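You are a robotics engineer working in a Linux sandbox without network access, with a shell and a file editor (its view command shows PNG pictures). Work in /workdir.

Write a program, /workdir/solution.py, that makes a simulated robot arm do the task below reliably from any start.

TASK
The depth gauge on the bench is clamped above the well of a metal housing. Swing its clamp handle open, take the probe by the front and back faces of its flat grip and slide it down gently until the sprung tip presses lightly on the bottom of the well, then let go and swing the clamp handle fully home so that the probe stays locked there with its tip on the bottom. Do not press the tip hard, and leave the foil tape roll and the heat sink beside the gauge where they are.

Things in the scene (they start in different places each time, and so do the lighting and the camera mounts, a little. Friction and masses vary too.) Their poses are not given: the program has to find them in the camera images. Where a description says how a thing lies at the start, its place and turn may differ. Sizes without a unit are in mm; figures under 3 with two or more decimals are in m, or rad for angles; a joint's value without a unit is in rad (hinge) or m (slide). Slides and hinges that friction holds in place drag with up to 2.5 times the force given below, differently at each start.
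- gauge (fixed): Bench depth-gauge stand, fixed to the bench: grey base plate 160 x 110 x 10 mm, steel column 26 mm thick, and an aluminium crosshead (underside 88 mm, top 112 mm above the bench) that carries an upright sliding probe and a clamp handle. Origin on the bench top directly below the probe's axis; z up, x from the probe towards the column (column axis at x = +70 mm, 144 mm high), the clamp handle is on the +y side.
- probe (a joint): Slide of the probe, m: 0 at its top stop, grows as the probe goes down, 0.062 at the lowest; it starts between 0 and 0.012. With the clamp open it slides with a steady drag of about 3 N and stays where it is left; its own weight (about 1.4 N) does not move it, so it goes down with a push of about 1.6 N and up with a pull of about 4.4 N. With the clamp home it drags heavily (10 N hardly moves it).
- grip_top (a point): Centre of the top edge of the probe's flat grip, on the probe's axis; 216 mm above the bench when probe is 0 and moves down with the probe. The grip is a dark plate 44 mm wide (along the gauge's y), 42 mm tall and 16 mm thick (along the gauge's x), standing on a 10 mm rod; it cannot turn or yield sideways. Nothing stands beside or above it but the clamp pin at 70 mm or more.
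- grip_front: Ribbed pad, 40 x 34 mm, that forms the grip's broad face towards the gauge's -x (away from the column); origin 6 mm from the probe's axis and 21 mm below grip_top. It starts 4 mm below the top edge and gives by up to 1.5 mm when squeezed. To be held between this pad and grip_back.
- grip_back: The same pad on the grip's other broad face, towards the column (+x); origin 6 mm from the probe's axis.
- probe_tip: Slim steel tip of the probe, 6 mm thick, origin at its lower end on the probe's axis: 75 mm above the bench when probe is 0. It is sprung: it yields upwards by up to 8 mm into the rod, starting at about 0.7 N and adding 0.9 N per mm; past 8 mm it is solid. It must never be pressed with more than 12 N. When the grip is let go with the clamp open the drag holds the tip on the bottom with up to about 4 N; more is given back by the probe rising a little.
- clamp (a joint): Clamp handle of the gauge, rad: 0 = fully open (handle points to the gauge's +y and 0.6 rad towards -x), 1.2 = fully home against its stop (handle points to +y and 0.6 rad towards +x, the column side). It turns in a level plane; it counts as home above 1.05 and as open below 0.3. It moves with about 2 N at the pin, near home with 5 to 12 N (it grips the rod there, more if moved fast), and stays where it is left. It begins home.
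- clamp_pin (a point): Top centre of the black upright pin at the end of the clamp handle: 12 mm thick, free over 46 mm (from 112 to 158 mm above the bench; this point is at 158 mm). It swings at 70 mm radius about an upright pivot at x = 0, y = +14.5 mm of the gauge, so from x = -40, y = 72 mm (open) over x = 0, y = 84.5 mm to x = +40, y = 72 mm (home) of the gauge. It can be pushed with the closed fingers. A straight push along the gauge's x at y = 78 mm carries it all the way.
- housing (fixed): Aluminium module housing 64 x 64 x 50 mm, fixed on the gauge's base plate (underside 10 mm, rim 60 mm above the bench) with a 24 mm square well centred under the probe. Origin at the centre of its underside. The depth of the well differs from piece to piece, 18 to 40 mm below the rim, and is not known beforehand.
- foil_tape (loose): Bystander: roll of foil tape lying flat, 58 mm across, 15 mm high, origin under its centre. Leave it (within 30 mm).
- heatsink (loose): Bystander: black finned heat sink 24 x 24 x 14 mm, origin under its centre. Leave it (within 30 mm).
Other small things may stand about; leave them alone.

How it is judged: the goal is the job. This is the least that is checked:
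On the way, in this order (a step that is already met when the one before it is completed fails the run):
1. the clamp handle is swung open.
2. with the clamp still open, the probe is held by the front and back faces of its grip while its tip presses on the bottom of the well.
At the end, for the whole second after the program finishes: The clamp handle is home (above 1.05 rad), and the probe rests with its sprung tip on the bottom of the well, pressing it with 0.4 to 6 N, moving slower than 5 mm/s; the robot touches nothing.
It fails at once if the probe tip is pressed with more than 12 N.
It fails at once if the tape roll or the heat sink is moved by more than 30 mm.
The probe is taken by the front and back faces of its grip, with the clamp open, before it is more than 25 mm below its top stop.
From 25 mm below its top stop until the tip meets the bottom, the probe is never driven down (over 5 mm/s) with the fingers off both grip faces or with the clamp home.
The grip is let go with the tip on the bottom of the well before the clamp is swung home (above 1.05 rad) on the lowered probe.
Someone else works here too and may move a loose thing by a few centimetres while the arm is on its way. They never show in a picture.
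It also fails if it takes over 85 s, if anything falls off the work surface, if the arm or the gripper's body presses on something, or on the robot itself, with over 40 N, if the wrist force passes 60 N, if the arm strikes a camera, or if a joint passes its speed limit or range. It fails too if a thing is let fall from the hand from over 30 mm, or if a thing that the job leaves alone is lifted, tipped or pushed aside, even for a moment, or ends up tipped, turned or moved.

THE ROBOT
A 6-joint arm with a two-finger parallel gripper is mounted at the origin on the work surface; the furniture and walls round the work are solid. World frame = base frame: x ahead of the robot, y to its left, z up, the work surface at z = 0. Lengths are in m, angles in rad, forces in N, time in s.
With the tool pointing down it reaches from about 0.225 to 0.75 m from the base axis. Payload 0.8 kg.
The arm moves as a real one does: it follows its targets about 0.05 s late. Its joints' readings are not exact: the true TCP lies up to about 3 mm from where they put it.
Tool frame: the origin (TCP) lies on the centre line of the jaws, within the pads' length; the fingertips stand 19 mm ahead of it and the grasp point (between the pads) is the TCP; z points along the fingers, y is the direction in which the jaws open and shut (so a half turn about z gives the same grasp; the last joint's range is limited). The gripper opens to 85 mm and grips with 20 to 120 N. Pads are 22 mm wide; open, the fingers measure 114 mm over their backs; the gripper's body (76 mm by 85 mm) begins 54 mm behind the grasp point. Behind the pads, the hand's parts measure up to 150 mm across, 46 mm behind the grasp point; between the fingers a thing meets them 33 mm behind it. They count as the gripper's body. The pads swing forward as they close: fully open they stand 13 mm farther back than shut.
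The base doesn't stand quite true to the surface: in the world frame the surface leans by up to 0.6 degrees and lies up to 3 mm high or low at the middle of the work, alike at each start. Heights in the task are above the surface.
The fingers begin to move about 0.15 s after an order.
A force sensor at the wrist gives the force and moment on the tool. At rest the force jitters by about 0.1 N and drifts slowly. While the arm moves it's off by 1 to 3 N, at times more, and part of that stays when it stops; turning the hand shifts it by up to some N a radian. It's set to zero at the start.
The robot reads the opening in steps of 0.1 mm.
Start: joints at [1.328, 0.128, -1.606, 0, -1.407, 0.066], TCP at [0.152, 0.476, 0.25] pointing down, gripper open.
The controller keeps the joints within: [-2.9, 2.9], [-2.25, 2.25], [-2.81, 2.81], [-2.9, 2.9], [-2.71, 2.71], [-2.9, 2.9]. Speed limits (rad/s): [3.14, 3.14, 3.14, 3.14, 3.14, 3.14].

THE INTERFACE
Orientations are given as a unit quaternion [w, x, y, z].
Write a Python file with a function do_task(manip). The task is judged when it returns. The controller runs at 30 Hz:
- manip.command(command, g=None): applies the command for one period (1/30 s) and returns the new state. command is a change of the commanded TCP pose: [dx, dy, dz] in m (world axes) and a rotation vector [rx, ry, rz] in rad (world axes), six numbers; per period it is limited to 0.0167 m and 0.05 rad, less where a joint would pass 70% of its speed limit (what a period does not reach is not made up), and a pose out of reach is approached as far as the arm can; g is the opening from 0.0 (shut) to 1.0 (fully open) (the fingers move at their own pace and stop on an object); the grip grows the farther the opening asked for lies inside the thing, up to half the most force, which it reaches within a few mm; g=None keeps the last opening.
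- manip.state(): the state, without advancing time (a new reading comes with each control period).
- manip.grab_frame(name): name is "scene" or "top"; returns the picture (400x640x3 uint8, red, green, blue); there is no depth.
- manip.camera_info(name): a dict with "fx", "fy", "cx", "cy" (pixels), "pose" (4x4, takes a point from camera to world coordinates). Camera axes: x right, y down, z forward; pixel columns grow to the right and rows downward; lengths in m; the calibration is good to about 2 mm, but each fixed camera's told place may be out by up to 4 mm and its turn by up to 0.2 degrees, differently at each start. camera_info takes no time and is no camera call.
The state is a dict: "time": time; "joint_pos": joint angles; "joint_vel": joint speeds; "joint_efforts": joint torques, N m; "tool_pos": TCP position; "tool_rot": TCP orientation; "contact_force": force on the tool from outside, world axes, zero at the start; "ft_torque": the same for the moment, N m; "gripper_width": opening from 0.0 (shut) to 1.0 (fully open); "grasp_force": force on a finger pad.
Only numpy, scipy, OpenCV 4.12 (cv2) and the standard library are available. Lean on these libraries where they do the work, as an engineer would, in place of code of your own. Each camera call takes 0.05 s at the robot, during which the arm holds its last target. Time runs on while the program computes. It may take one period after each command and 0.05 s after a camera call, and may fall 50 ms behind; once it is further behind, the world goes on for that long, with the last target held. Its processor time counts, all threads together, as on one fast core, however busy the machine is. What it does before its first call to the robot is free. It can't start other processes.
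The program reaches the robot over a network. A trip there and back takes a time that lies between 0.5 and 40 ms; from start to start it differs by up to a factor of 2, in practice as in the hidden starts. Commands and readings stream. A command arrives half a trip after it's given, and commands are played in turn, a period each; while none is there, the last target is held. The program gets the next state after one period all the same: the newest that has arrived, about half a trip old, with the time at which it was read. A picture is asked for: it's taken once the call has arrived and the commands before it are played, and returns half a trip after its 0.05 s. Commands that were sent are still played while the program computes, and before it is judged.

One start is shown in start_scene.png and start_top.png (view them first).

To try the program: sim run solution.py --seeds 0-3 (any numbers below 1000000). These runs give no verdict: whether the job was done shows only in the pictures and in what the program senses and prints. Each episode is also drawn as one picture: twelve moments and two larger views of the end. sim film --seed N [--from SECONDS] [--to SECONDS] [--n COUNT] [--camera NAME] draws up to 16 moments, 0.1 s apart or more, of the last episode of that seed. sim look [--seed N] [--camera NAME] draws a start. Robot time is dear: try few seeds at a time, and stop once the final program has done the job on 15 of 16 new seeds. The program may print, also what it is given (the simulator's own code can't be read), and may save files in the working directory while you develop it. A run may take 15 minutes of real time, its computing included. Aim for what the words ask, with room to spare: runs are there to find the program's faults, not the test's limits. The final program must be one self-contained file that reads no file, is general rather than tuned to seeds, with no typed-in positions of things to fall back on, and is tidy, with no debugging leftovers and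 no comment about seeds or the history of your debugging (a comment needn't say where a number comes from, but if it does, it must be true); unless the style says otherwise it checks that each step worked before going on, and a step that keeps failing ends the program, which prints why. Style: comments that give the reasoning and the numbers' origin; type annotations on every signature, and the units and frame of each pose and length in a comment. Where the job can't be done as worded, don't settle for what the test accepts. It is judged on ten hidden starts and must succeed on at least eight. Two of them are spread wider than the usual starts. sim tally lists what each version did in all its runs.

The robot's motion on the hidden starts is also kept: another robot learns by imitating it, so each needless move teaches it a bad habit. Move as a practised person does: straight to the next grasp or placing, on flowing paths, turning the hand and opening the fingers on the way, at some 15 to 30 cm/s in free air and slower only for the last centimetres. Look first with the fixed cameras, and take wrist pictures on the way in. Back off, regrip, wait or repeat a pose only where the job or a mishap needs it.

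View /workdir/start_scene.png

View /workdir/start_top.png

```bash
cd /workdir; ls -la; sim --help; sim run --help; sim look --help; sim film --help; python3 -V; nproc
```

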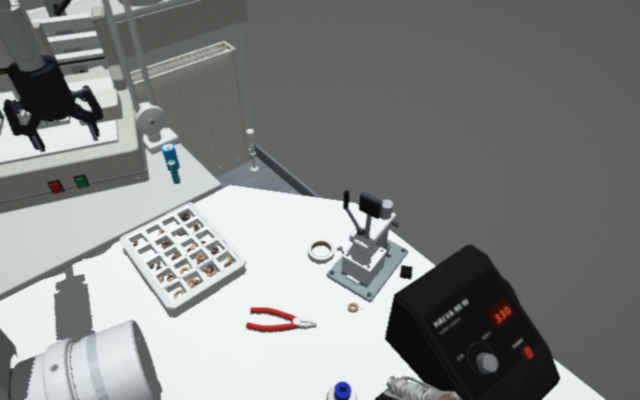

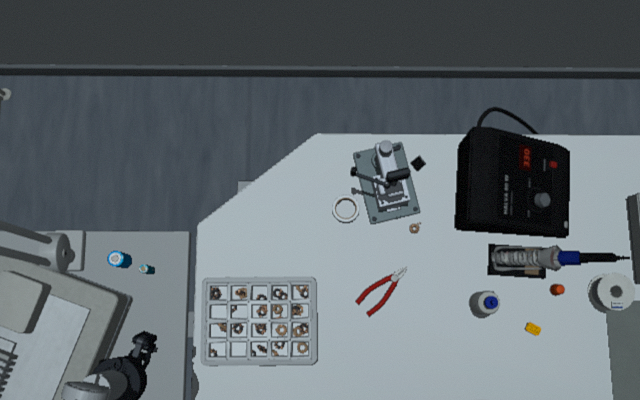

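```text
total 676
drwxr-xr-x  3 agent agent   4096 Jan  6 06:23 .
drwxr-xr-x 23 root  root    4096 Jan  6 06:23 ..
drwxr-xr-x  2 agent agent   4096 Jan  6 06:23 pics
-rw-r--r--  1 agent agent 299712 Jan  1  1970 start_scene.png
-rw-r--r--  1 agent agent 375191 Jan  1  1970 start_top.png
usage: sim [-h] {run,look,film,tally} ...

positional arguments:
  {run,look,film,tally}

options:
  -h, --help            show this help message and exit
usage: sim run [-h] [--seeds SEEDS] [--film] program

positional arguments:
  program

options:
  -h, --help     show this help message and exit
  --seeds SEEDS
  --film
usage: sim look [-h] [--seed SEED] [--camera CAMERA]

options:
  -h, --help       show this help message and exit
  --seed SEED
  --camera CAMERA
usage: sim film [-h] [--seed SEED] [--from START] [--to STOP] [--n N]
                [--camera CAMERA]

options:
  -h, --help       show this help message and exit
  --seed SEED
  --from START
  --to STOP
  --n N
  --camera CAMERA
Python 3.13.15
4
```

```bash
cd /workdir; mkdir -p data; ls pics; cat > grab.py <<'E'
import numpy as np, cv2, pickle, time, os
def do_task(manip):
    d={}
    for n in ("scene","top"):
        d[n]=manip.grab_frame(n); d[n+"_info"]=manip.camera_info(n)
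    d["state"]=manip.state()
    k=len(os.listdir("/workdir/data"))
    pickle.dump(d,open(f"/workdir/data/g{k:03d}.pkl","wb"))
    print(k,d["scene_info"],d["top_info"],d["state"])
E
time sim run grab.py --seeds 0-1; ls data pics; sim look --seed 2; sim tally
```

```text
seed 0: ran (1.41 s)
  peaks (forces smoothed over 0.04 s; joint_speed as a share of its limit): {'wrist_N': 0.03, 'joint_speed': 0.0}
  printed:
    1 {'fx': 448.73194809454264, 'fy': 448.73194809454264, 'cx': 320.005133555586, 'cy': 201.56912906970572, 'pose': array([[ 0.77618807, -0.45823288,  0.43307588,  0.09172918],
           [-0.62991322, -0.53392439,  0.56403375, -0.33935611],
           [-0.02722903, -0.71059649, -0.70307269,  0.75355281],
           [ 0.        ,  0.        ,  0.        ,  1.        ]])} {'fx': 696.4572758310392, 'fy': 696.4572758310392, 'cx': 332.7040929337057, 'cy': 199.9964308954408, 'pose': array([[ 0.00403291, -0.98544811,  0.16992871,  0.27268226],
           [-0.99998845, -0.0044184 , -0.00189044,  0.18456557],
           [ 0.00261374, -0.16991912, -0.98545454,  1.43673283],
           [ 0.        ,  0.        ,  0.        ,  1.        ]])} {'time': 0.1083, 'joint_pos': array([ 1.32770468e+00,  1.28630857e-01, -1.60735504e+00,  1.29133923e-04,
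           -1.40699023e+00,  6.58805009e-02]), 'joint_vel': array([-1.16074102e-04,  8.95101095e-05, -2.78705155e-04, -4.12891608e-04,
            8.51887442e-04,  5.37698431e-04]), 'joint_efforts': array([-8.58329462e-02, -1.56088903e+01,  1.27214165e+01, -5.22653476e-01,
            3.47705759e-03,  1.46975663e-03]), 'tool_pos': array([0.15185288, 0.47603723, 0.24963386]), 'tool_rot': array([ 3.95025268e-04,  8.07436870e-01,  5.89953573e-01, -5.71413762e-04]), 'contact_force': array([-0.05774389,  0.12097512,  0.02662518]), 'ft_torque': array([ 0.01090648, -0.01501997, -0.01803612]), 'grasp_force': 0.0, 'gripper_width': 1.0003278688524588}
seed 1: ran (1.41 s)
  peaks (forces smoothed over 0.04 s; joint_speed as a share of its limit): {'wrist_N': 0.03, 'joint_speed': 0.0}
  printed:
    0 {'fx': 448.73194809454264, 'fy': 448.73194809454264, 'cx': 320.005133555586, 'cy': 201.56912906970572, 'pose': array([[ 0.77675443, -0.44251528,  0.4481437 ,  0.10705966],
           [-0.62977066, -0.53846254,  0.55986339, -0.3215546 ],
           [-0.00643951, -0.71710412, -0.6969363 ,  0.75805095],
           [ 0.        ,  0.        ,  0.        ,  1.        ]])} {'fx': 696.4572758310392, 'fy': 696.4572758310392, 'cx': 332.7040929337057, 'cy': 199.9964308954408, 'pose': array([[-0.01914939, -0.98917286,  0.14550034,  0.27491632],
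           [-0.99980204,  0.01815901, -0.00813196,  0.17311945],
           [ 0.00540177, -0.14562726, -0.98932478,  1.4338271 ],
           [ 0.        ,  0.        ,  0.        ,  1.        ]])} {'time': 0.1083, 'joint_pos': array([ 1.32770179e+00,  1.28631701e-01, -1.60733929e+00,  1.42434072e-04,
           -1.40700751e+00,  6.58621861e-02]), 'joint_vel': array([-0.00028331, -0.0008471 , -0.0001665 , -0.00181322, -0.00075232,
           -0.0003405 ]), 'joint_efforts': array([-8.33961718e-02, -1.56051190e+01,  1.27228035e+01, -5.13161132e-01,
            3.29314722e-03,  7.47534715e-03]), 'tool_pos': array([0.1518508 , 0.47603833, 0.24963999]), 'tool_rot': array([ 3.90746197e-04,  8.07432962e-01,  5.89958920e-01, -5.76534541e-04]), 'contact_force': array([ 0.14587829, -0.0770182 ,  0.04280942]), 'ft_torque': array([ 0.00916652, -0.01088177,  0.01073145]), 'grasp_force': 0.0, 'gripper_width': 1.0003278688524588}
2 run
data:
g000.pkl
g001.pkl

pics:
picture: /workdir/pics/look_1.png
version 1, grab.py: 2 runs, on seeds 0-1; peak wrist force 0 N, highest fall 0 mm, largest shift of a thing to be left alone 0 mm
The program as it stands hasn't run.

real	0m14.009s
user	0m0.037s
sys	0m0.013s
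```

View /workdir/pics/look_1.png

```bash
cd /workdir; ls pics; cat > grab.py <<'E'
import numpy as np, cv2, pickle, time, os
def do_task(manip):
    d={}
    for n in ("scene","top"):
        d[n]=manip.grab_frame(n); d[n+"_info"]=manip.camera_info(n)
    d["state"]=manip.state()
    k="%06d"%int(abs(d["scene_info"]["pose"][0,3])*1e6)
    pickle.dump(d,open(f"/workdir/data/g{k}.pkl","wb"))
    print(k)
E
rm data/*; time sim run grab.py --seeds 0-15 | grep -v peaks | grep -v printed | paste - - ; python3 -c "import matplotlib" ; python3 -c "import cv2,scipy;print(scipy.__version__)"
```

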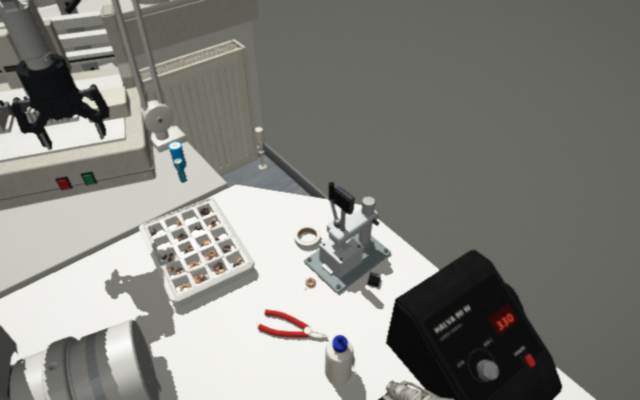

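```text
look_1.png
seed 0: ran (1.41 s)	    091729
seed 1: ran (1.41 s)	    107059
seed 2: ran (1.4 s)	    087762
seed 3: ran (1.41 s)	    096686
seed 4: ran (1.4 s)	    103441
seed 5: ran (1.41 s)	    097688
seed 6: ran (1.41 s)	    109123
seed 7: ran (1.4 s)	    078324
seed 8: ran (1.4 s)	    075823
seed 9: ran (1.4 s)	    089498
seed 10: ran (1.4 s)	    078588
seed 11: ran (1.41 s)	    079518
seed 12: ran (1.4 s)	    108473
seed 13: ran (1.41 s)	    097159
seed 14: ran (1.4 s)	    097904
seed 15: ran (1.4 s)	    073810
16 run	
1.16.1

real	0m34.138s
user	0m0.067s
sys	0m0.022s
Traceback (most recent call last):
  File "<string>", line 1, in <module>
    import matplotlib
ModuleNotFoundError: No module named 'matplotlib'
```

```bash
cd /workdir; i=0; for k in 091729 107059 087762 096686 103441 097688 109123 078324 075823 089498 078588 079518 108473 097159 097904 073810; do mv data/g$k.pkl data/s$i.pkl; i=$((i+1)); done
cat > mont.py <<'E'
import pickle,numpy as np,cv2
D=[pickle.load(open(f"data/s{i}.pkl","rb")) for i in range(16)]
for n,(x0,y0,x1,y1) in (("scene",(240,140,480,350)),("top",(270,90,510,300))):
    t=[cv2.resize(d[n][y0:y1,x0:x1,::-1],None,fx=2,fy=2,interpolation=cv2.INTER_CUBIC) for d in D]
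    cv2.imwrite(f"m_{n}.png",np.vstack([np.hstack(t[i*4:i*4+4]) for i in range(4)]))
E
python3 mont.py
```

View /workdir/m_scene.png

View /workdir/m_top.png

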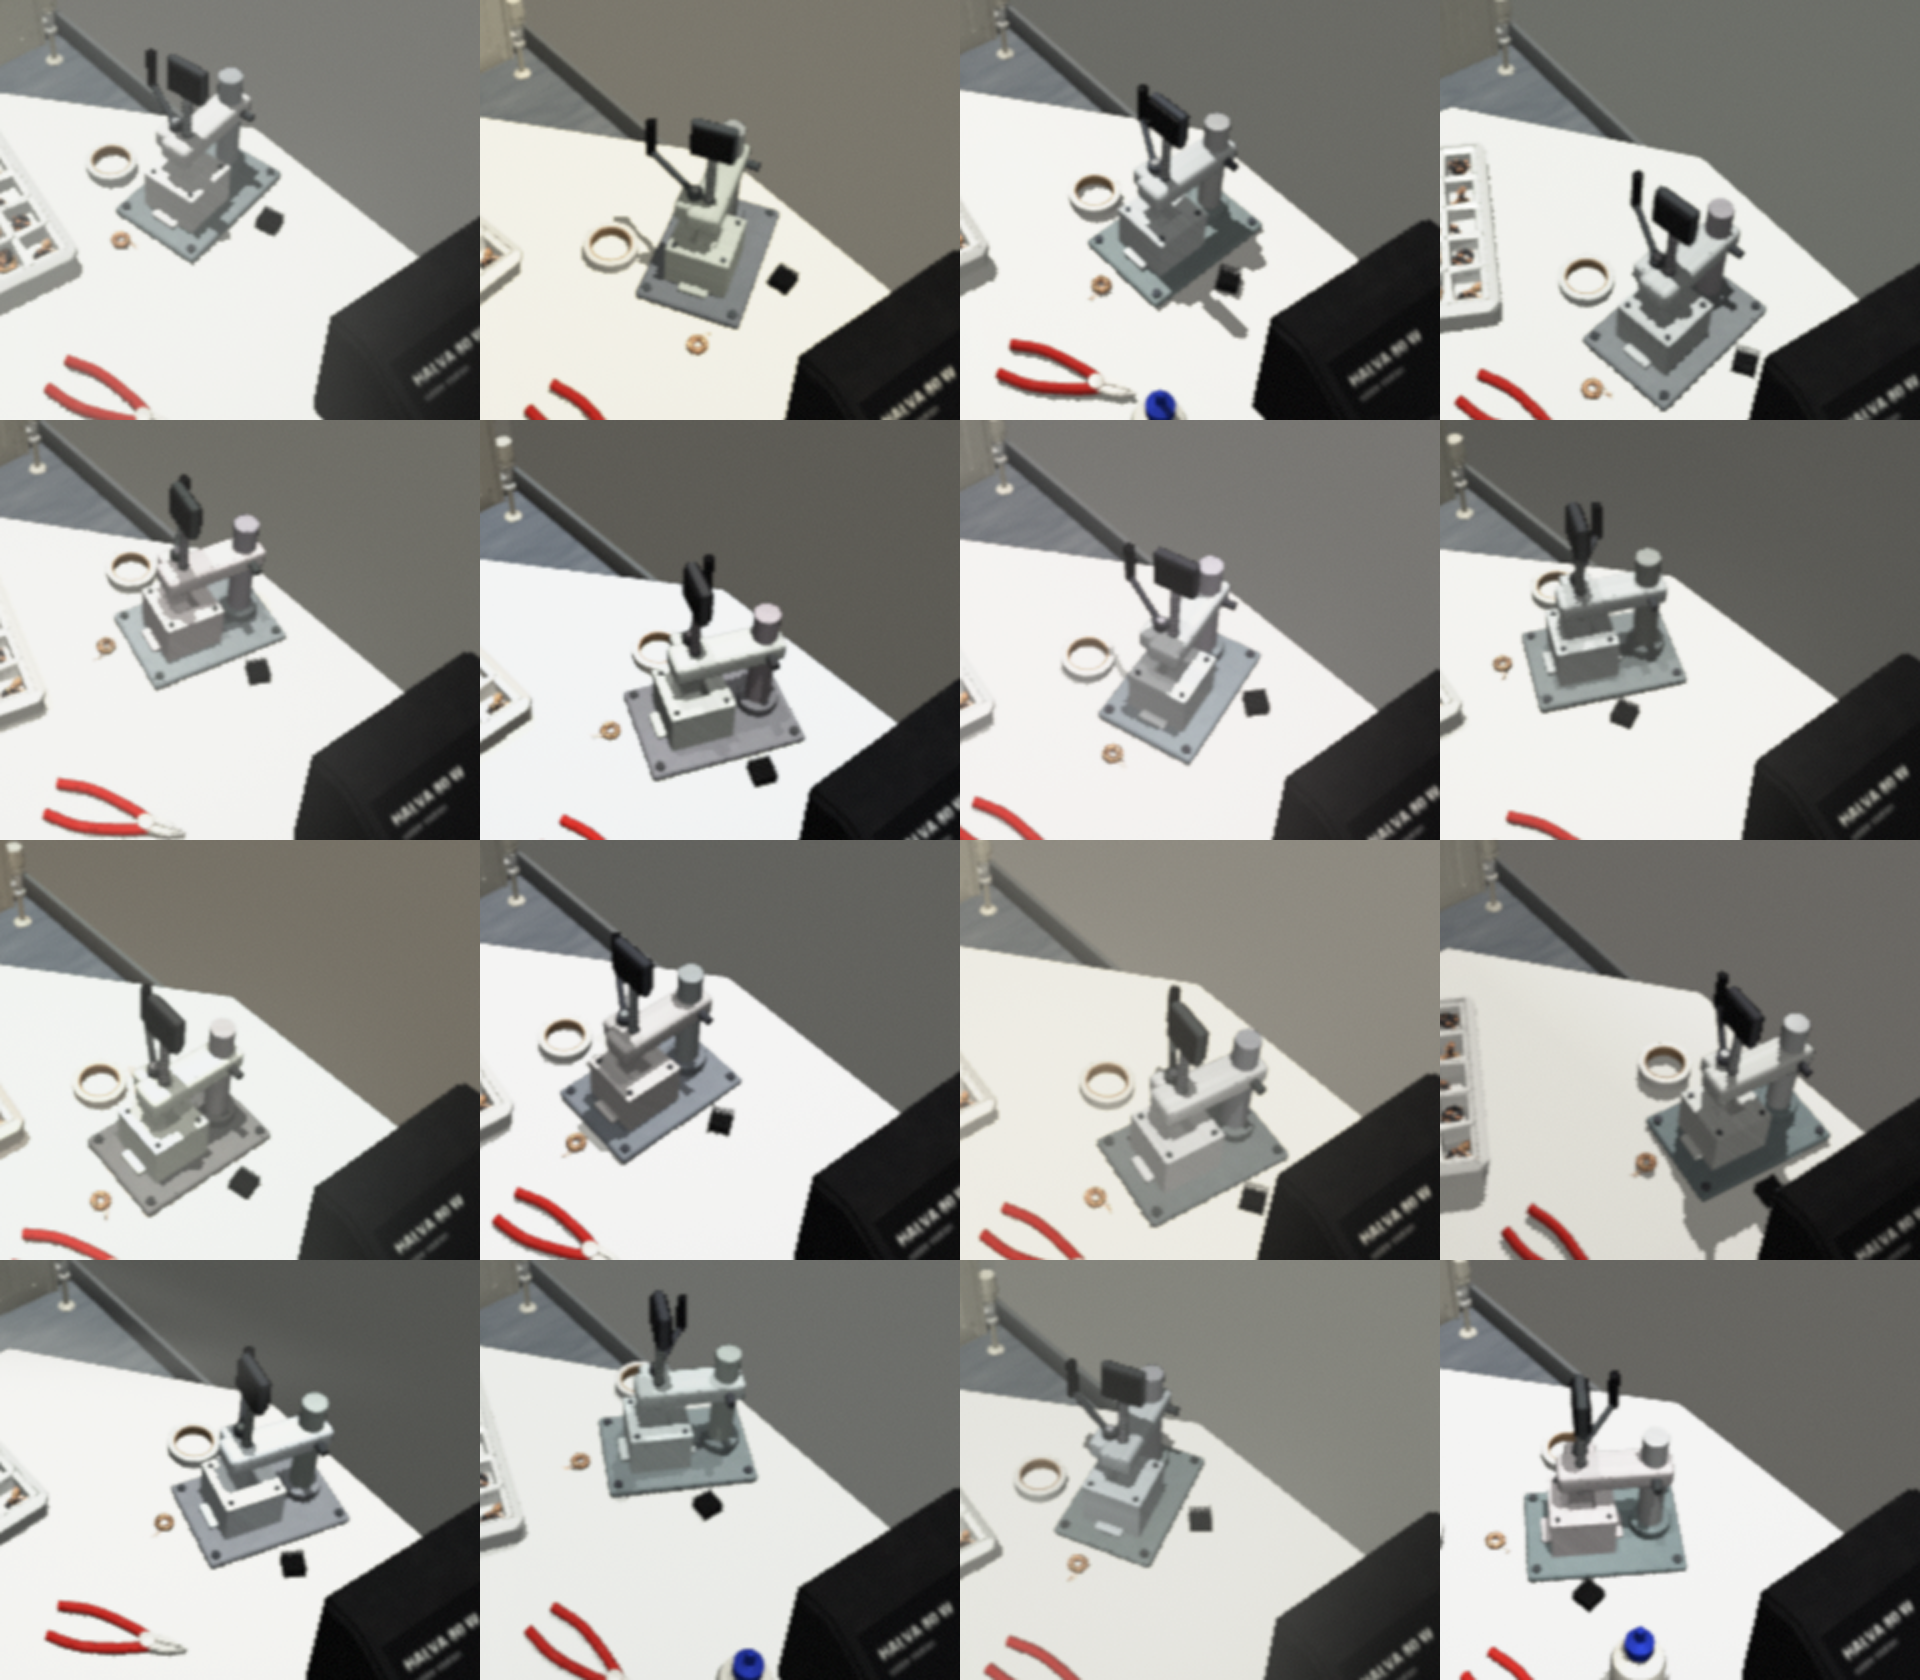

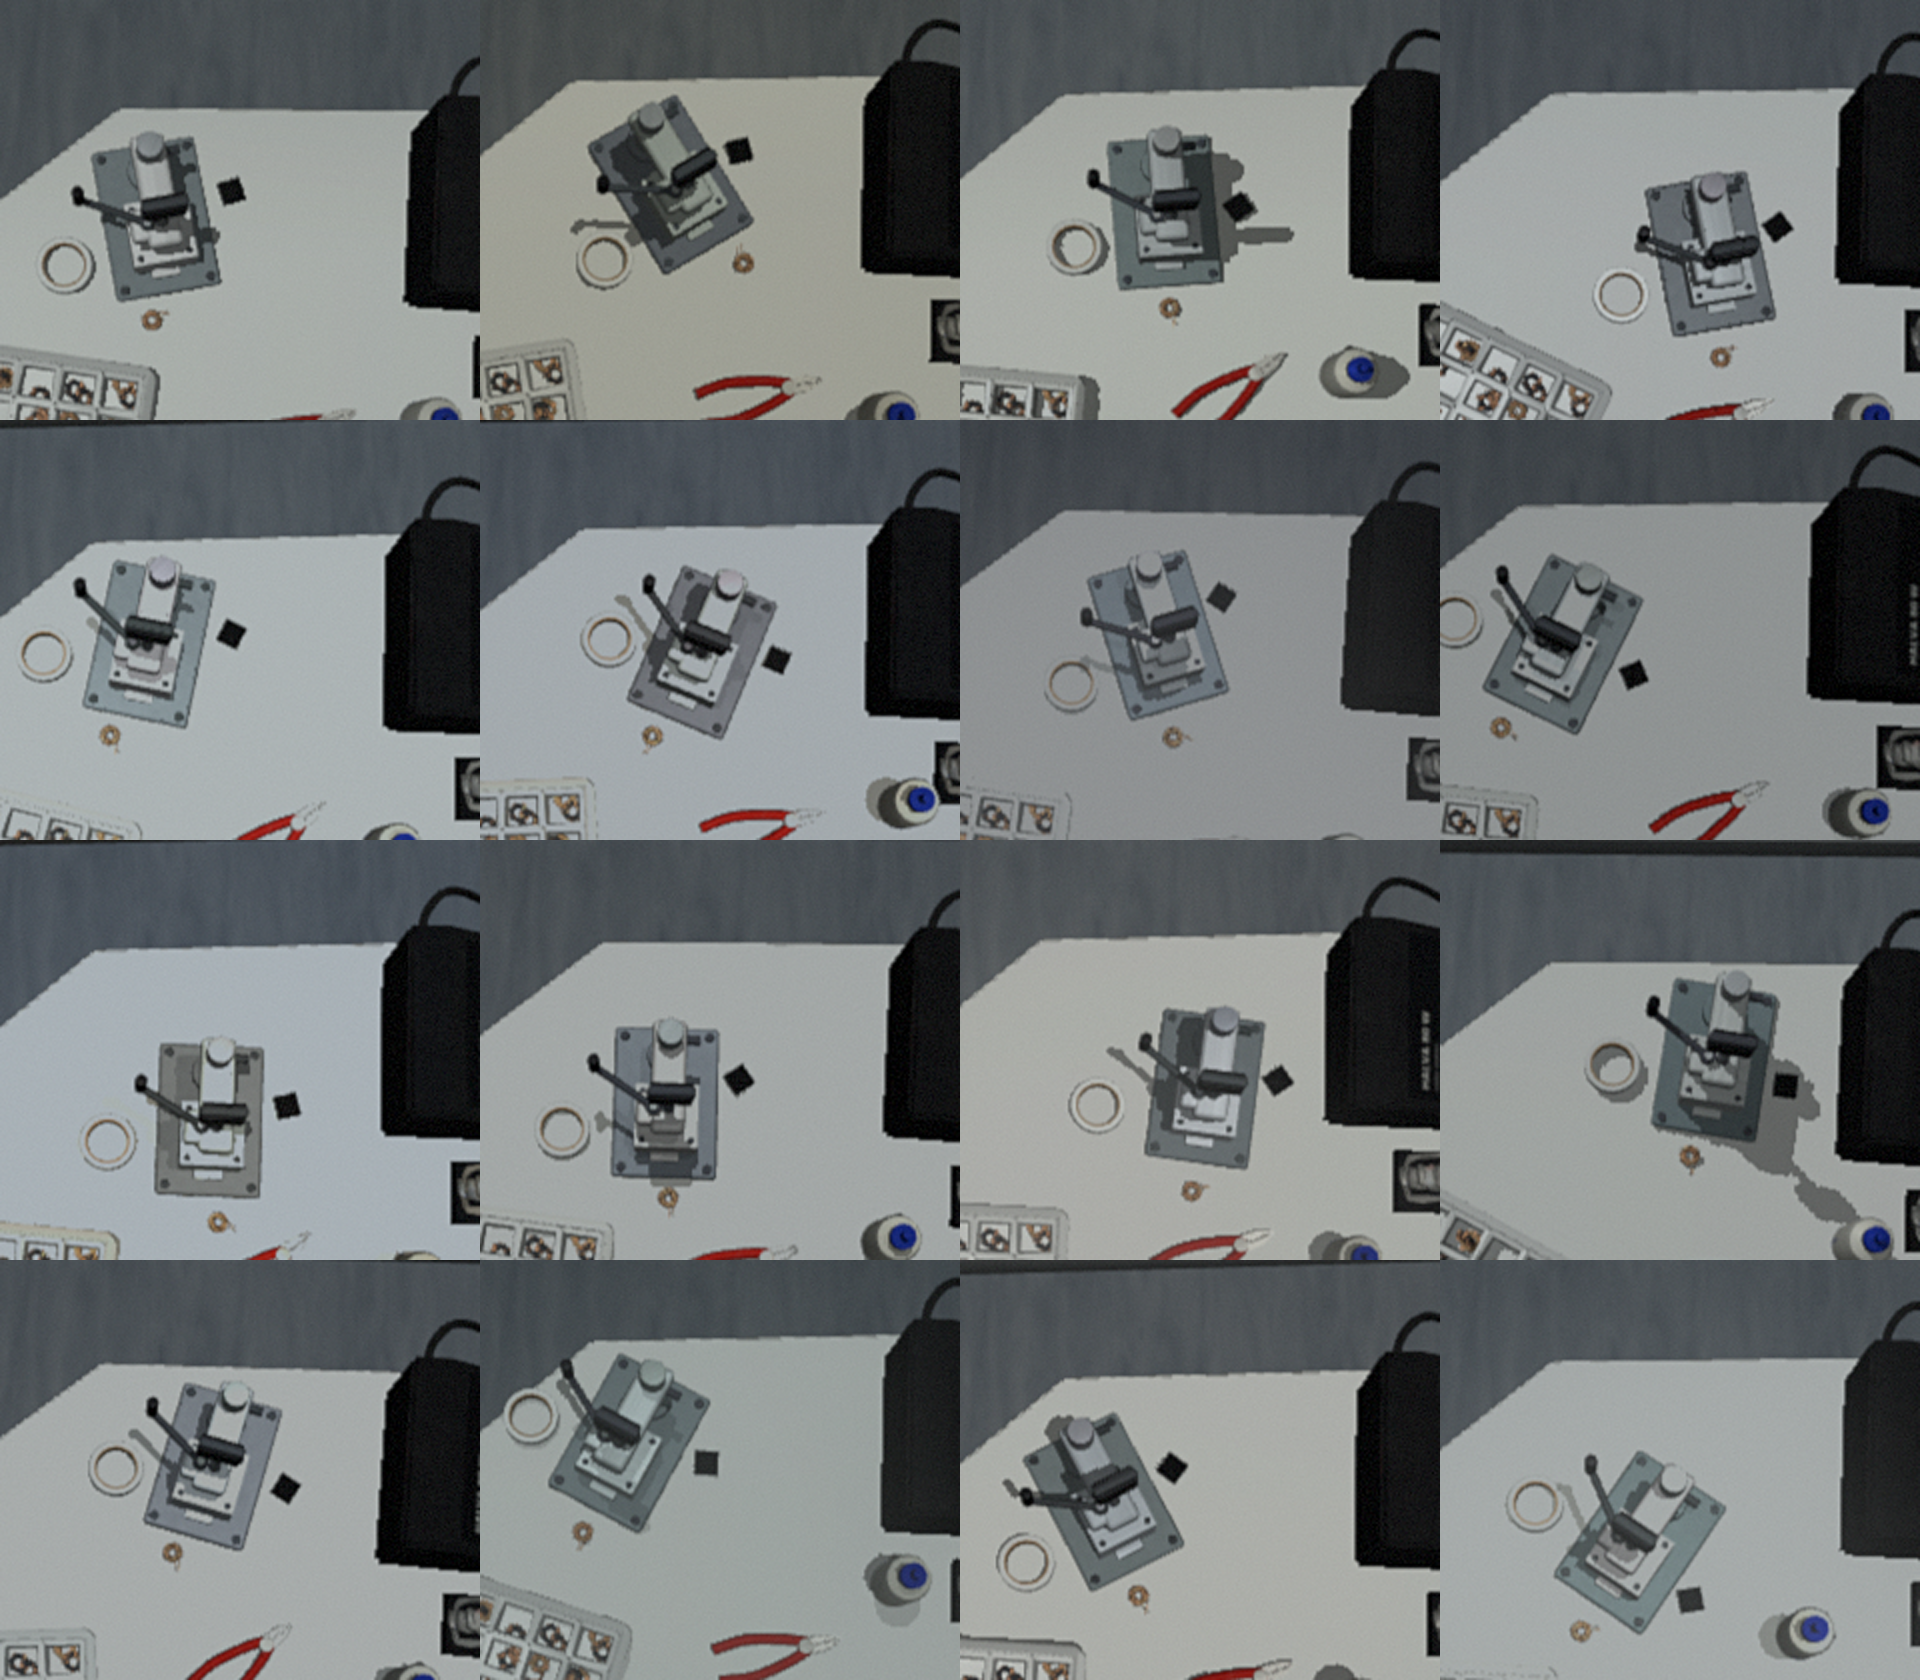

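```bash
cd /workdir; cat > z.py <<'E'
import pickle,numpy as np,cv2
def L(i): return pickle.load(open(f"data/s{i}.pkl","rb"))
def c(i,n,x,y,s=120): return cv2.resize(L(i)[n][y:y+s,x:x+s,::-1],None,fx=6,fy=6,interpolation=cv2.INTER_CUBIC)
cv2.imwrite("z.png",np.vstack([np.hstack([c(15,"scene",265,185),c(3,"scene",300,220),c(14,"scene",265,180)]),np.hstack([c(15,"top",310,170),c(9,"top",305,160),c(4,"top",285,140)])]))
E
python3 z.py
```

View /workdir/z.png

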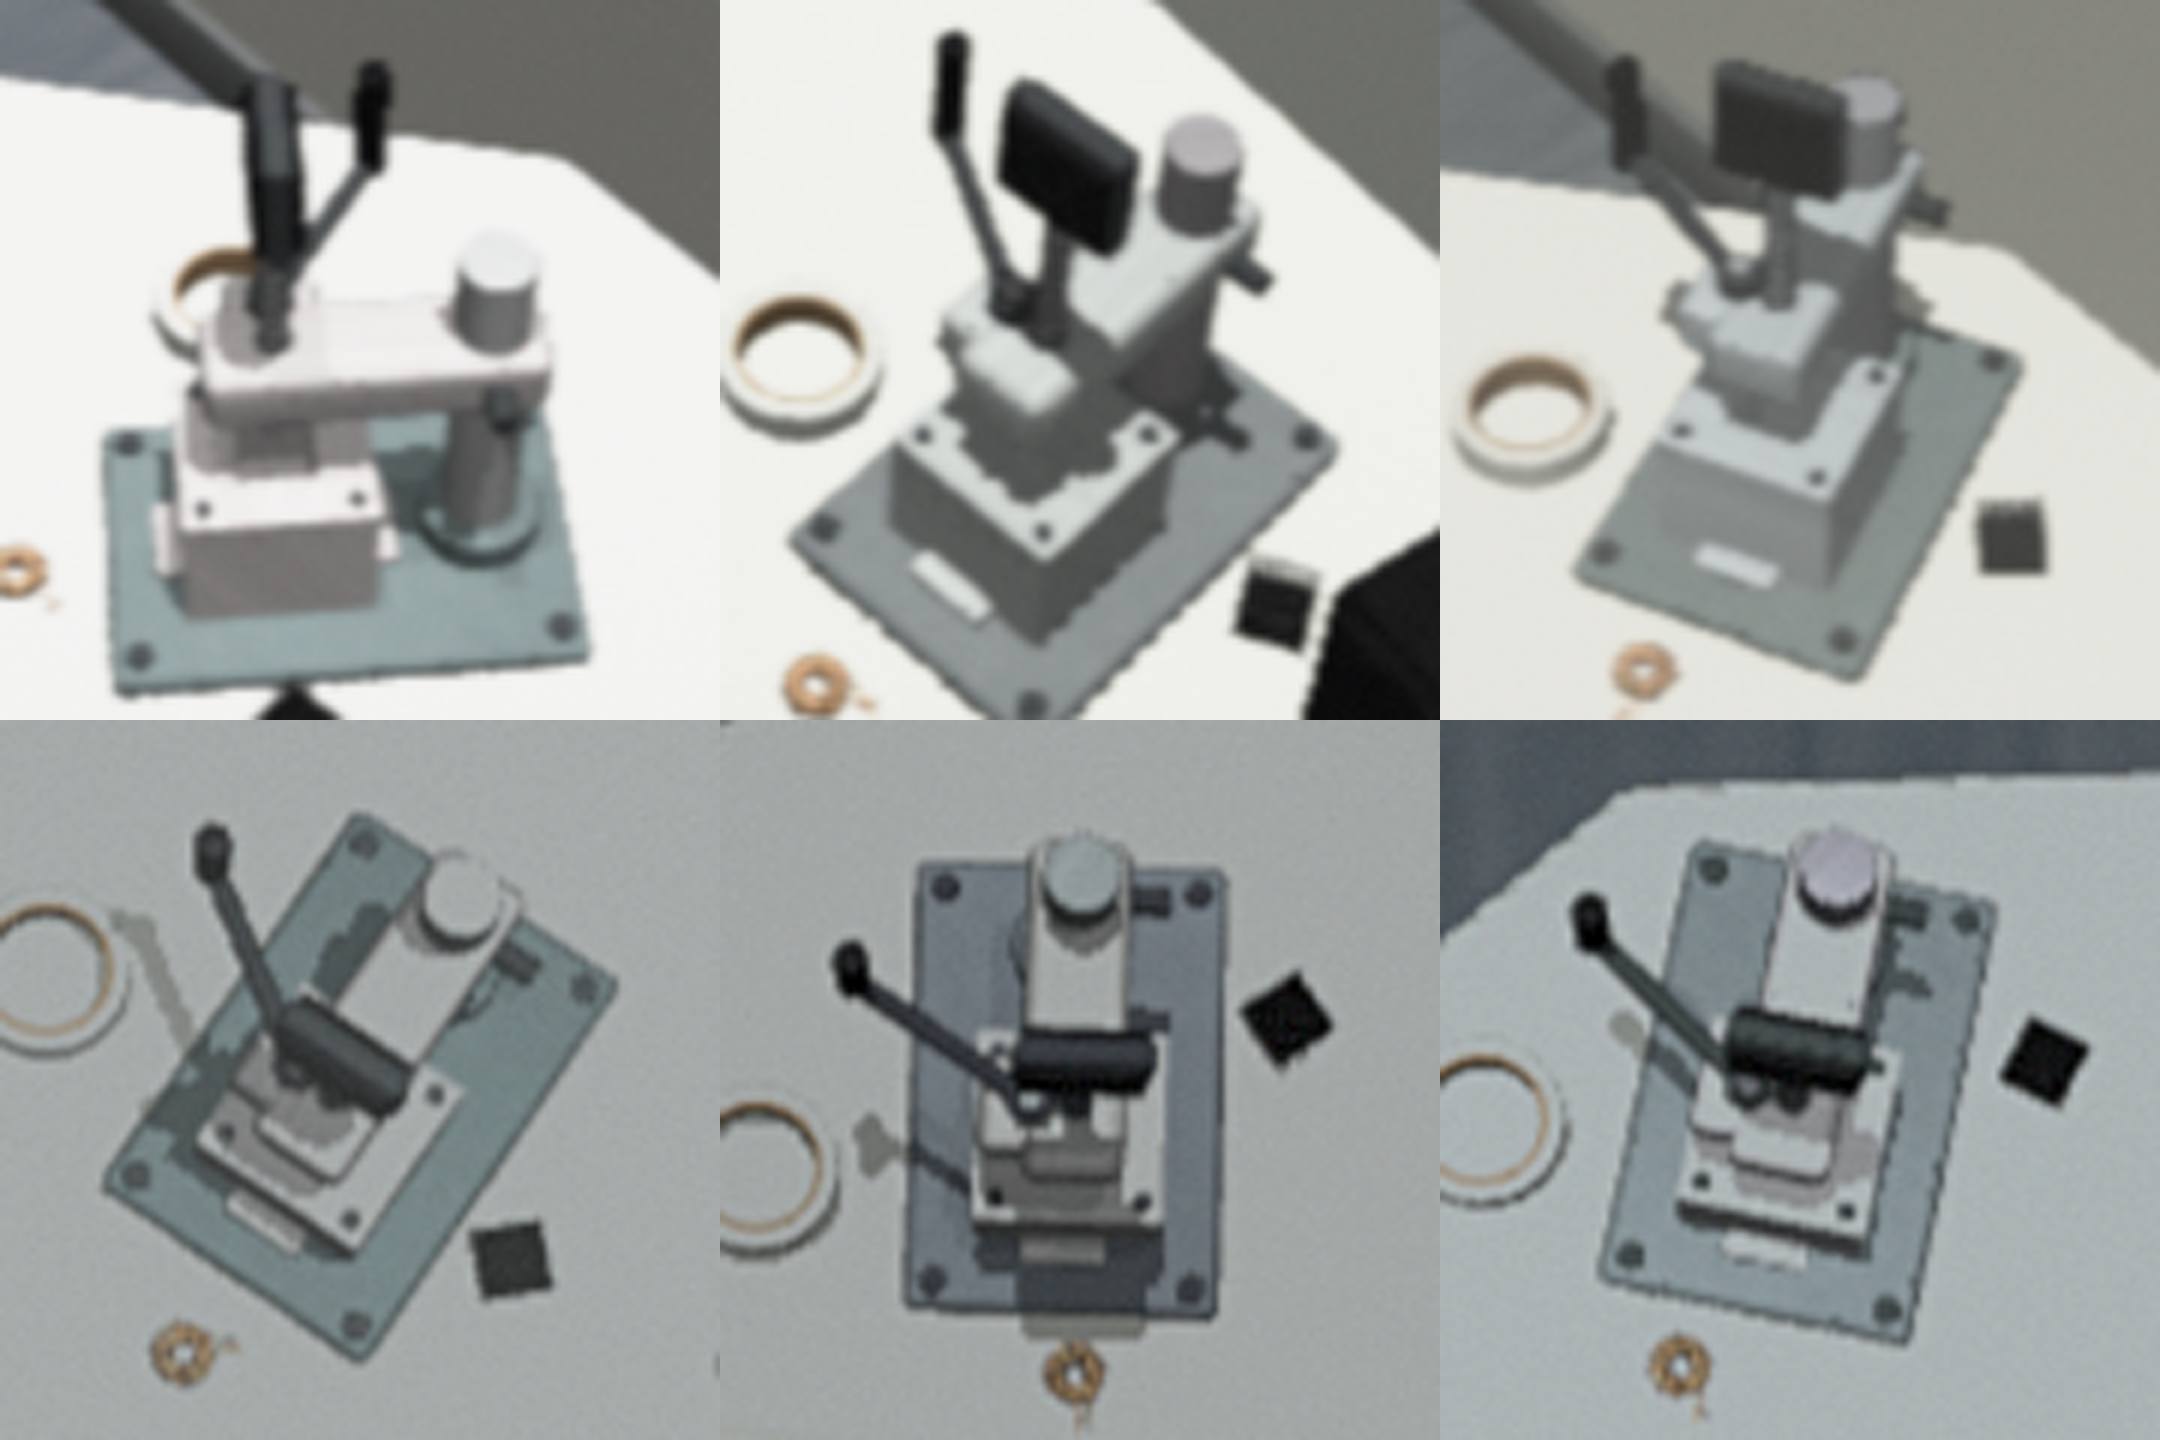

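```bash
cd /workdir; cat > vis.py <<'E'
from __future__ import annotations
from dataclasses import dataclass
from typing import Any
import cv2
import numpy as np
from scipy.ndimage import map_coordinates
from scipy.optimize import least_squares
cv2.setNumThreads(1)
Array = np.ndarray
MM = 1e-3
PIVOT = np.array([0.0, 14.5]) * MM
PIN_SWING = 70 * MM
CLAMP_HOME = 1.2
PLATE_X = 22 * MM

def pin_xy(clamp: float) -> Array:
    return PIVOT + PIN_SWING * np.array([np.sin(clamp - 0.6), np.cos(clamp - 0.6)])

def prism(outline: Array, z0: float, z1: float) -> Array:
    return np.array([[x, y, z] for z in (z0, z1) for x, y in outline])

def rectangle(x: float, half_x: float, half_y: float) -> Array:
    return np.array([[x + i * half_x, j * half_y] for i, j in ((-1, -1), (1, -1), (1, 1), (-1, 1))])

def circle(centre: Array, radius: float) -> Array:
    a = np.linspace(0, 2 * np.pi, 12, endpoint=False)
    return centre + radius * np.c_[np.cos(a), np.sin(a)]

@dataclass
class Part:
    corners: Array
    shade: int   # -1 darker than surroundings, +1 brighter, 0 only hides
    slides: bool = False

def gauge_parts(clamp: float) -> list[Part]:
    pin = pin_xy(clamp)
    o=np.zeros(2)
    return [
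        Part(np.r_[prism(rectangle(0, 8*MM, 22*MM), 174*MM, 212*MM), prism(rectangle(0, 4*MM, 20*MM), 174*MM, 216*MM)], -1, True),
        Part(prism(circle(o, 5*MM), 112*MM, 174*MM), 0),
        Part(np.r_[prism(circle(pin, 6*MM), 112*MM, 155*MM),prism(circle(pin, 3*MM), 112*MM, 158*MM)], -1),
        Part(np.r_[prism(circle(pin, 4*MM), 106*MM, 112*MM), prism(circle(PIVOT, 4*MM), 112*MM, 118*MM)], 0),
        Part(prism(circle(np.array([70*MM,0]), 13*MM), 10*MM, 144*MM), 0),
        Part(prism(rectangle(35*MM, 53*MM, 19*MM), 88*MM, 112*MM), 0),
        Part(prism(rectangle(0, 32*MM, 32*MM), 60*MM, 60*MM), 1),
        Part(prism(rectangle(0, 32*MM, 32*MM), 10*MM, 60*MM), 0),
        Part(prism(rectangle(PLATE_X, 80*MM, 55*MM), 0, 10*MM), -1),
    ]

class View:
    def __init__(self, picture: Array, info: dict[str, Any]) -> None:
        self.pose = np.asarray(info["pose"])
        self.focal = np.array([info["fx"], info["fy"]])
        self.centre = np.array([info["cx"], info["cy"]])
        self.grey = cv2.cvtColor(picture, cv2.COLOR_RGB2GRAY).astype(np.float32)
    def project(self, points: Array) -> Array:
        local = (points - self.pose[:3, 3]) @ self.pose[:3, :3]
        return local[..., :2] / local[..., 2:] * self.focal + self.centre
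    def sample(self, pixels: Array) -> Array:
        return map_coordinates(self.grey, [pixels[..., 1], pixels[..., 0]], order=1, mode="nearest")

def rot_z(yaw: float) -> Array:
    c, s = np.cos(yaw), np.sin(yaw)
    return np.array([[c, -s, 0], [s, c, 0], [0, 0, 1]])

def place(points: Array, slides: Array, fit: Array) -> Array:
    world = points @ rot_z(fit[3]).T + fit[:3]
    world[:, 2] -= slides * fit[4]
    return world

def outline(view, parts, fit):
    hidden = np.zeros(view.grey.shape, np.uint8)
    rows=[]
    for k,part in enumerate(parts):
        px = view.project(place(part.corners, part.slides, fit))
        ring = cv2.convexHull(px.astype(np.float32), returnPoints=False).ravel()
        if part.shade:
            for a, b in zip(ring, np.roll(ring, -1)):
                d = px[b]-px[a]; n=np.hypot(*d); count=int(n/2+0.5)
                if count==0: continue
                s=(np.arange(count)[:,None]+.5)/count
                at=np.clip(np.rint(px[a]+s*d).astype(int),0,np.array(hidden.shape[::-1])-1)
                s=s[hidden[at[:,1],at[:,0]]==0]
                normal=np.array([d[1],-d[0]])/n
                rows.append(np.c_[part.corners[a]+s*(part.corners[b]-part.corners[a]), np.tile([*normal,part.shade,part.slides,k],(len(s),1))])
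        poly=np.rint(px[ring]).astype(np.int32)
        cv2.fillConvexPoly(hidden,poly,1); cv2.polylines(hidden,[poly],True,1,2)
    r=np.vstack(rows)
    return r[:,:3],r[:,3:5],r[:,5],r[:,6],r[:,7]

def find_edges(view,px,normal,shade,reach):
    t=np.arange(-reach-1,reach+1.01,.25)
    prof=view.sample(px[:,None]+t[None,:,None]*normal[:,None])
    step=shade[:,None]*(prof[:,:-8]-prof[:,8:]); t=t[4:-4]
    contrast=step/(prof[:,:-8]+prof[:,8:]+20)
    k=np.argmax(step*np.exp(-.5*(t/reach)**2),axis=1)
    i=np.arange(len(k))
    w=np.maximum(step-0.6*step[i,k][:,None],0)*(np.abs(t-t[k][:,None])<=1.0)+1e-9
    off=(w*t).sum(1)/w.sum(1)
    return off,(contrast[i,k]>0.04)&(k>0)&(k<len(t)-1)

def plate_candidates(view,count):
    cell=4*MM
    xs=np.arange(0.1,0.85,cell); ys=np.arange(-0.75,0.75,cell)
    grid=np.stack(np.broadcast_arrays(xs[:,None],ys[None,:],5*MM),-1)
    px=view.project(grid).astype(np.float32)
    flat=np.log(cv2.remap(cv2.GaussianBlur(view.grey,(0,0),1.2),px,None,cv2.INTER_LINEAR,borderMode=cv2.BORDER_REPLICATE)+10)
    gx,gy=np.gradient(flat)
    pad=26
    best=np.zeros(flat.shape,np.float32); byaw=np.zeros(flat.shape)
    corners=rectangle(0,80*MM,55*MM)
    for yaw in np.radians(np.arange(0,180,5)):
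        R=rot_z(yaw)[:2,:2]; c=corners@R.T/cell
        score=1
        for a,b in zip(c,np.roll(c,-1,0)):
            d=b-a; n=np.float32([d[1],-d[0]]/np.hypot(*d))
            e=np.pad(np.clip(gx*n[0]+gy*n[1],0,0.06),pad)
            s=0
            for i,j in np.rint(np.linspace(a,b,10)[1:-1]).astype(int)+pad:
                s=s+e[i:i+len(xs),j:j+len(ys)]
            score=score*(s+0.05)
        m=score>best; best[m]=score[m]; byaw[m]=yaw
    peaks=np.argwhere(best==cv2.dilate(best,np.ones((7,7))))
    peaks=peaks[np.argsort(-best[tuple(peaks.T)])[:count]]
    return [(xs[i],ys[j],byaw[i,j],best[i,j]) for i,j in peaks]

def refine(views,parts,fit,reaches,dbg=None):
    # fit: x y z yaw probe, du dv per camera
    for reach in reaches:
        data=[];tot=[]
        for c,v in enumerate(views):
            pts,nrm,shade,sl,k=outline(v,parts,fit)
            px=v.project(place(pts,sl,fit))+fit[5+2*c:7+2*c]
            off,ok=find_edges(v,px,nrm,shade,reach)
            data.append((pts[ok],sl[ok],nrm[ok],(px+off[:,None]*nrm)[ok],k[ok])); tot.append(k)
        def res(f):
            r=[((v.project(place(p,sl,f))+f[5+2*c:7+2*c]-q)*n).sum(1) for c,(v,(p,sl,n,q,k)) in enumerate(zip(views,data))]
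            return np.concatenate(r)
        def full(f):
            r=res(f)/0.5
            return np.r_[np.sign(r)*np.sqrt(np.log1p(r*r)), f[2]/(2*MM),(f[4]-6*MM)/(6*MM),f[5:]/1.3]
        fit=least_squares(full,fit,x_scale=[MM,MM,MM,.01,MM,1,1,1,1],method="lm",max_nfev=6).x
    r=res(fit); k=np.concatenate([d[4] for d in data]); tot=np.concatenate(tot)
    q=[(np.abs(r[k==i])<1).sum()/max(1,(tot==i).sum()) for i,p in enumerate(parts) if p.shade]
    if dbg is not None: dbg.append((data,r))
    return fit,np.array(q)

def locate(views):
    parts=gauge_parts(CLAMP_HOME)
    out=[]
    for x,y,yaw,s in plate_candidates(views[0],3):
        for a in (yaw,yaw-np.pi):
            f=np.r_[x-PLATE_X*np.cos(a),y-PLATE_X*np.sin(a),0,a,6*MM,np.zeros(4)]
            f,q=refine(views,parts,f,(4,3))
            out.append((q.mean(),f,s))
    out.sort(key=lambda o:-o[0])
    dbg=[]
    f,q=refine(views,parts,out[0][1],(2.5,2,2),dbg)
    return f,q,out,dbg
if __name__=="__main__":
    import pickle,time
    tiles=[]
    for i in range(16):
        d=pickle.load(open(f"data/s{i}.pkl","rb"))
        views=[View(d[n],d[n+"_info"]) for n in ("top","scene")]
        t=time.process_time(); f,q,out,dbg=locate(views); t=time.process_time()-t
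        print(i,"%.2fs"%t,np.round(f[:3]*1e3,1),round(np.degrees(f[3]),1),round(f[4]*1e3,1),f[5:].round(1),q.round(2),[(round(float(o[0]),2),round(float(o[2]),3)) for o in out[:3]])
        for c,(v,n) in enumerate(zip(views,("top","scene"))):
            o=np.rint(v.project(f[:3]+[0.01,0,0.08])-64).astype(int)
            im=cv2.resize(d[n][o[1]:o[1]+128,o[0]:o[0]+128,::-1],None,fx=5,fy=5,interpolation=cv2.INTER_CUBIC)
            for p in gauge_parts(1.2):
                px=(v.project(place(p.corners,p.slides,f))+f[5+2*c:7+2*c]-o+.5)*5-.5
                cv2.polylines(im,[cv2.convexHull(np.rint(px).astype(np.int32))],True,(0,0,255) if p.shade else (0,200,0),1)
            tiles.append(im)
    cv2.imwrite("z.png",np.vstack([np.hstack([tiles[2*i+c] for i in (15,3,14)]) for c in (0,1)]))
E
OPENBLAS_NUM_THREADS=1 python3 vis.py
```

View /workdir/z.png

```text
0 0.48s [504.5 152.9  -4.3] 10.6 6.5 [ 2.7  1.6 -0.8  2.4] [0.62 0.1  0.87 0.97] [(0.62, 0.062), (0.34, 0.062), (0.23, 0.029)]
1 0.48s [511.5  83.7  -5.6] 30.1 3.1 [0.4 3.3 0.9 1.5] [0.6  0.93 0.91 0.98] [(0.82, 0.07), (0.35, 0.07), (0.3, 0.027)]
2 0.49s [489.2  93.1  -3.6] 3.0 2.9 [ 3.6  0.4 -1.5  2.6] [0.59 0.97 0.74 0.87] [(0.77, 0.067), (0.32, 0.067), (0.27, 0.037)]
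3 0.51s [446.8  25.6  -4.2] 9.9 5.0 [ 4.1  2.6 -0.7  2.8] [0.43 0.52 0.91 0.97] [(0.7, 0.07), (0.32, 0.07), (0.25, 0.031)]
4 0.55s [505.7 142.4  -3.9] -13.5 -1.0 [ 1.7  2.3 -0.   1. ] [0.74 1.   0.88 0.96] [(0.86, 0.058), (0.32, 0.034), (0.31, 0.058)]
5 0.48s [486.   79.2  -5.5] -23.8 2.3 [3.1 3.2 0.1 1.8] [0.62 0.96 0.94 0.96] [(0.86, 0.072), (0.37, 0.072), (0.27, 0.03)]
6 0.48s [488.8  85.7  -0.8] 18.2 11.1 [ 3.1  2.2 -0.1  2.2] [0.33 0.98 0.92 0.96] [(0.78, 0.052), (0.3, 0.052), (0.26, 0.02)]
7 0.46s [478.2 160.4  -3.7] -26.9 2.4 [ 1.9  2.6 -2.1  3.2] [0.75 0.29 0.93 0.99] [(0.73, 0.068), (0.36, 0.068), (0.25, 0.029)]
8 0.45s [433.2  80.6  -2.6] -3.9 0.9 [3.1 2.7 0.8 1.7] [0.59 0.09 0.9  0.95] [(0.64, 0.055), (0.33, 0.055), (0.26, 0.027)]
9 0.47s [447.8 131.4  -4.2] -1.2 -3.9 [ 3.6  0.7 -1.6  3.1] [0.62 1.   0.87 0.97] [(0.84, 0.066), (0.36, 0.066), (0.24, 0.031)]
10 0.46s [455.9  32.3  -6.7] -9.5 3.6 [3.7 2.6 0.5 1.8] [0.55 0.83 0.92 0.99] [(0.81, 0.061), (0.31, 0.061), (0.24, 0.031)]
11 0.47s [512.3  24.1  -3.5] -9.0 4.6 [ 1.6  3.  -1.6  1.7] [0.62 0.3  0.71 0.74] [(0.56, 0.078), (0.31, 0.04), (0.31, 0.078)]
12 0.46s [510.3  78.6  -4.4] -15.2 -2.8 [1.5 1.5 1.1 2.2] [0.66 0.05 0.98 0.94] [(0.6, 0.075), (0.33, 0.075), (0.28, 0.036)]
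13 0.47s [515.6 165.9  -3.1] -29.3 -0.9 [ 1.4  2.1 -2.3  1.7] [0.8  0.19 0.86 0.99] [(0.7, 0.064), (0.32, 0.029), (0.31, 0.064)]
14 0.47s [489.3 153.6  -4.8] 26.0 5.9 [3.2 2.8 0.7 2.4] [0.65 0.62 0.86 0.99] [(0.76, 0.058), (0.36, 0.058), (0.26, 0.026)]
15 0.51s [433.6 114.7  -1.8] -34.8 4.5 [-0.2  4.  -1.4  2.8] [0.77 0.88 0.88 0.97] [(0.86, 0.052), (0.34, 0.052), (0.18, 0.02)]
```

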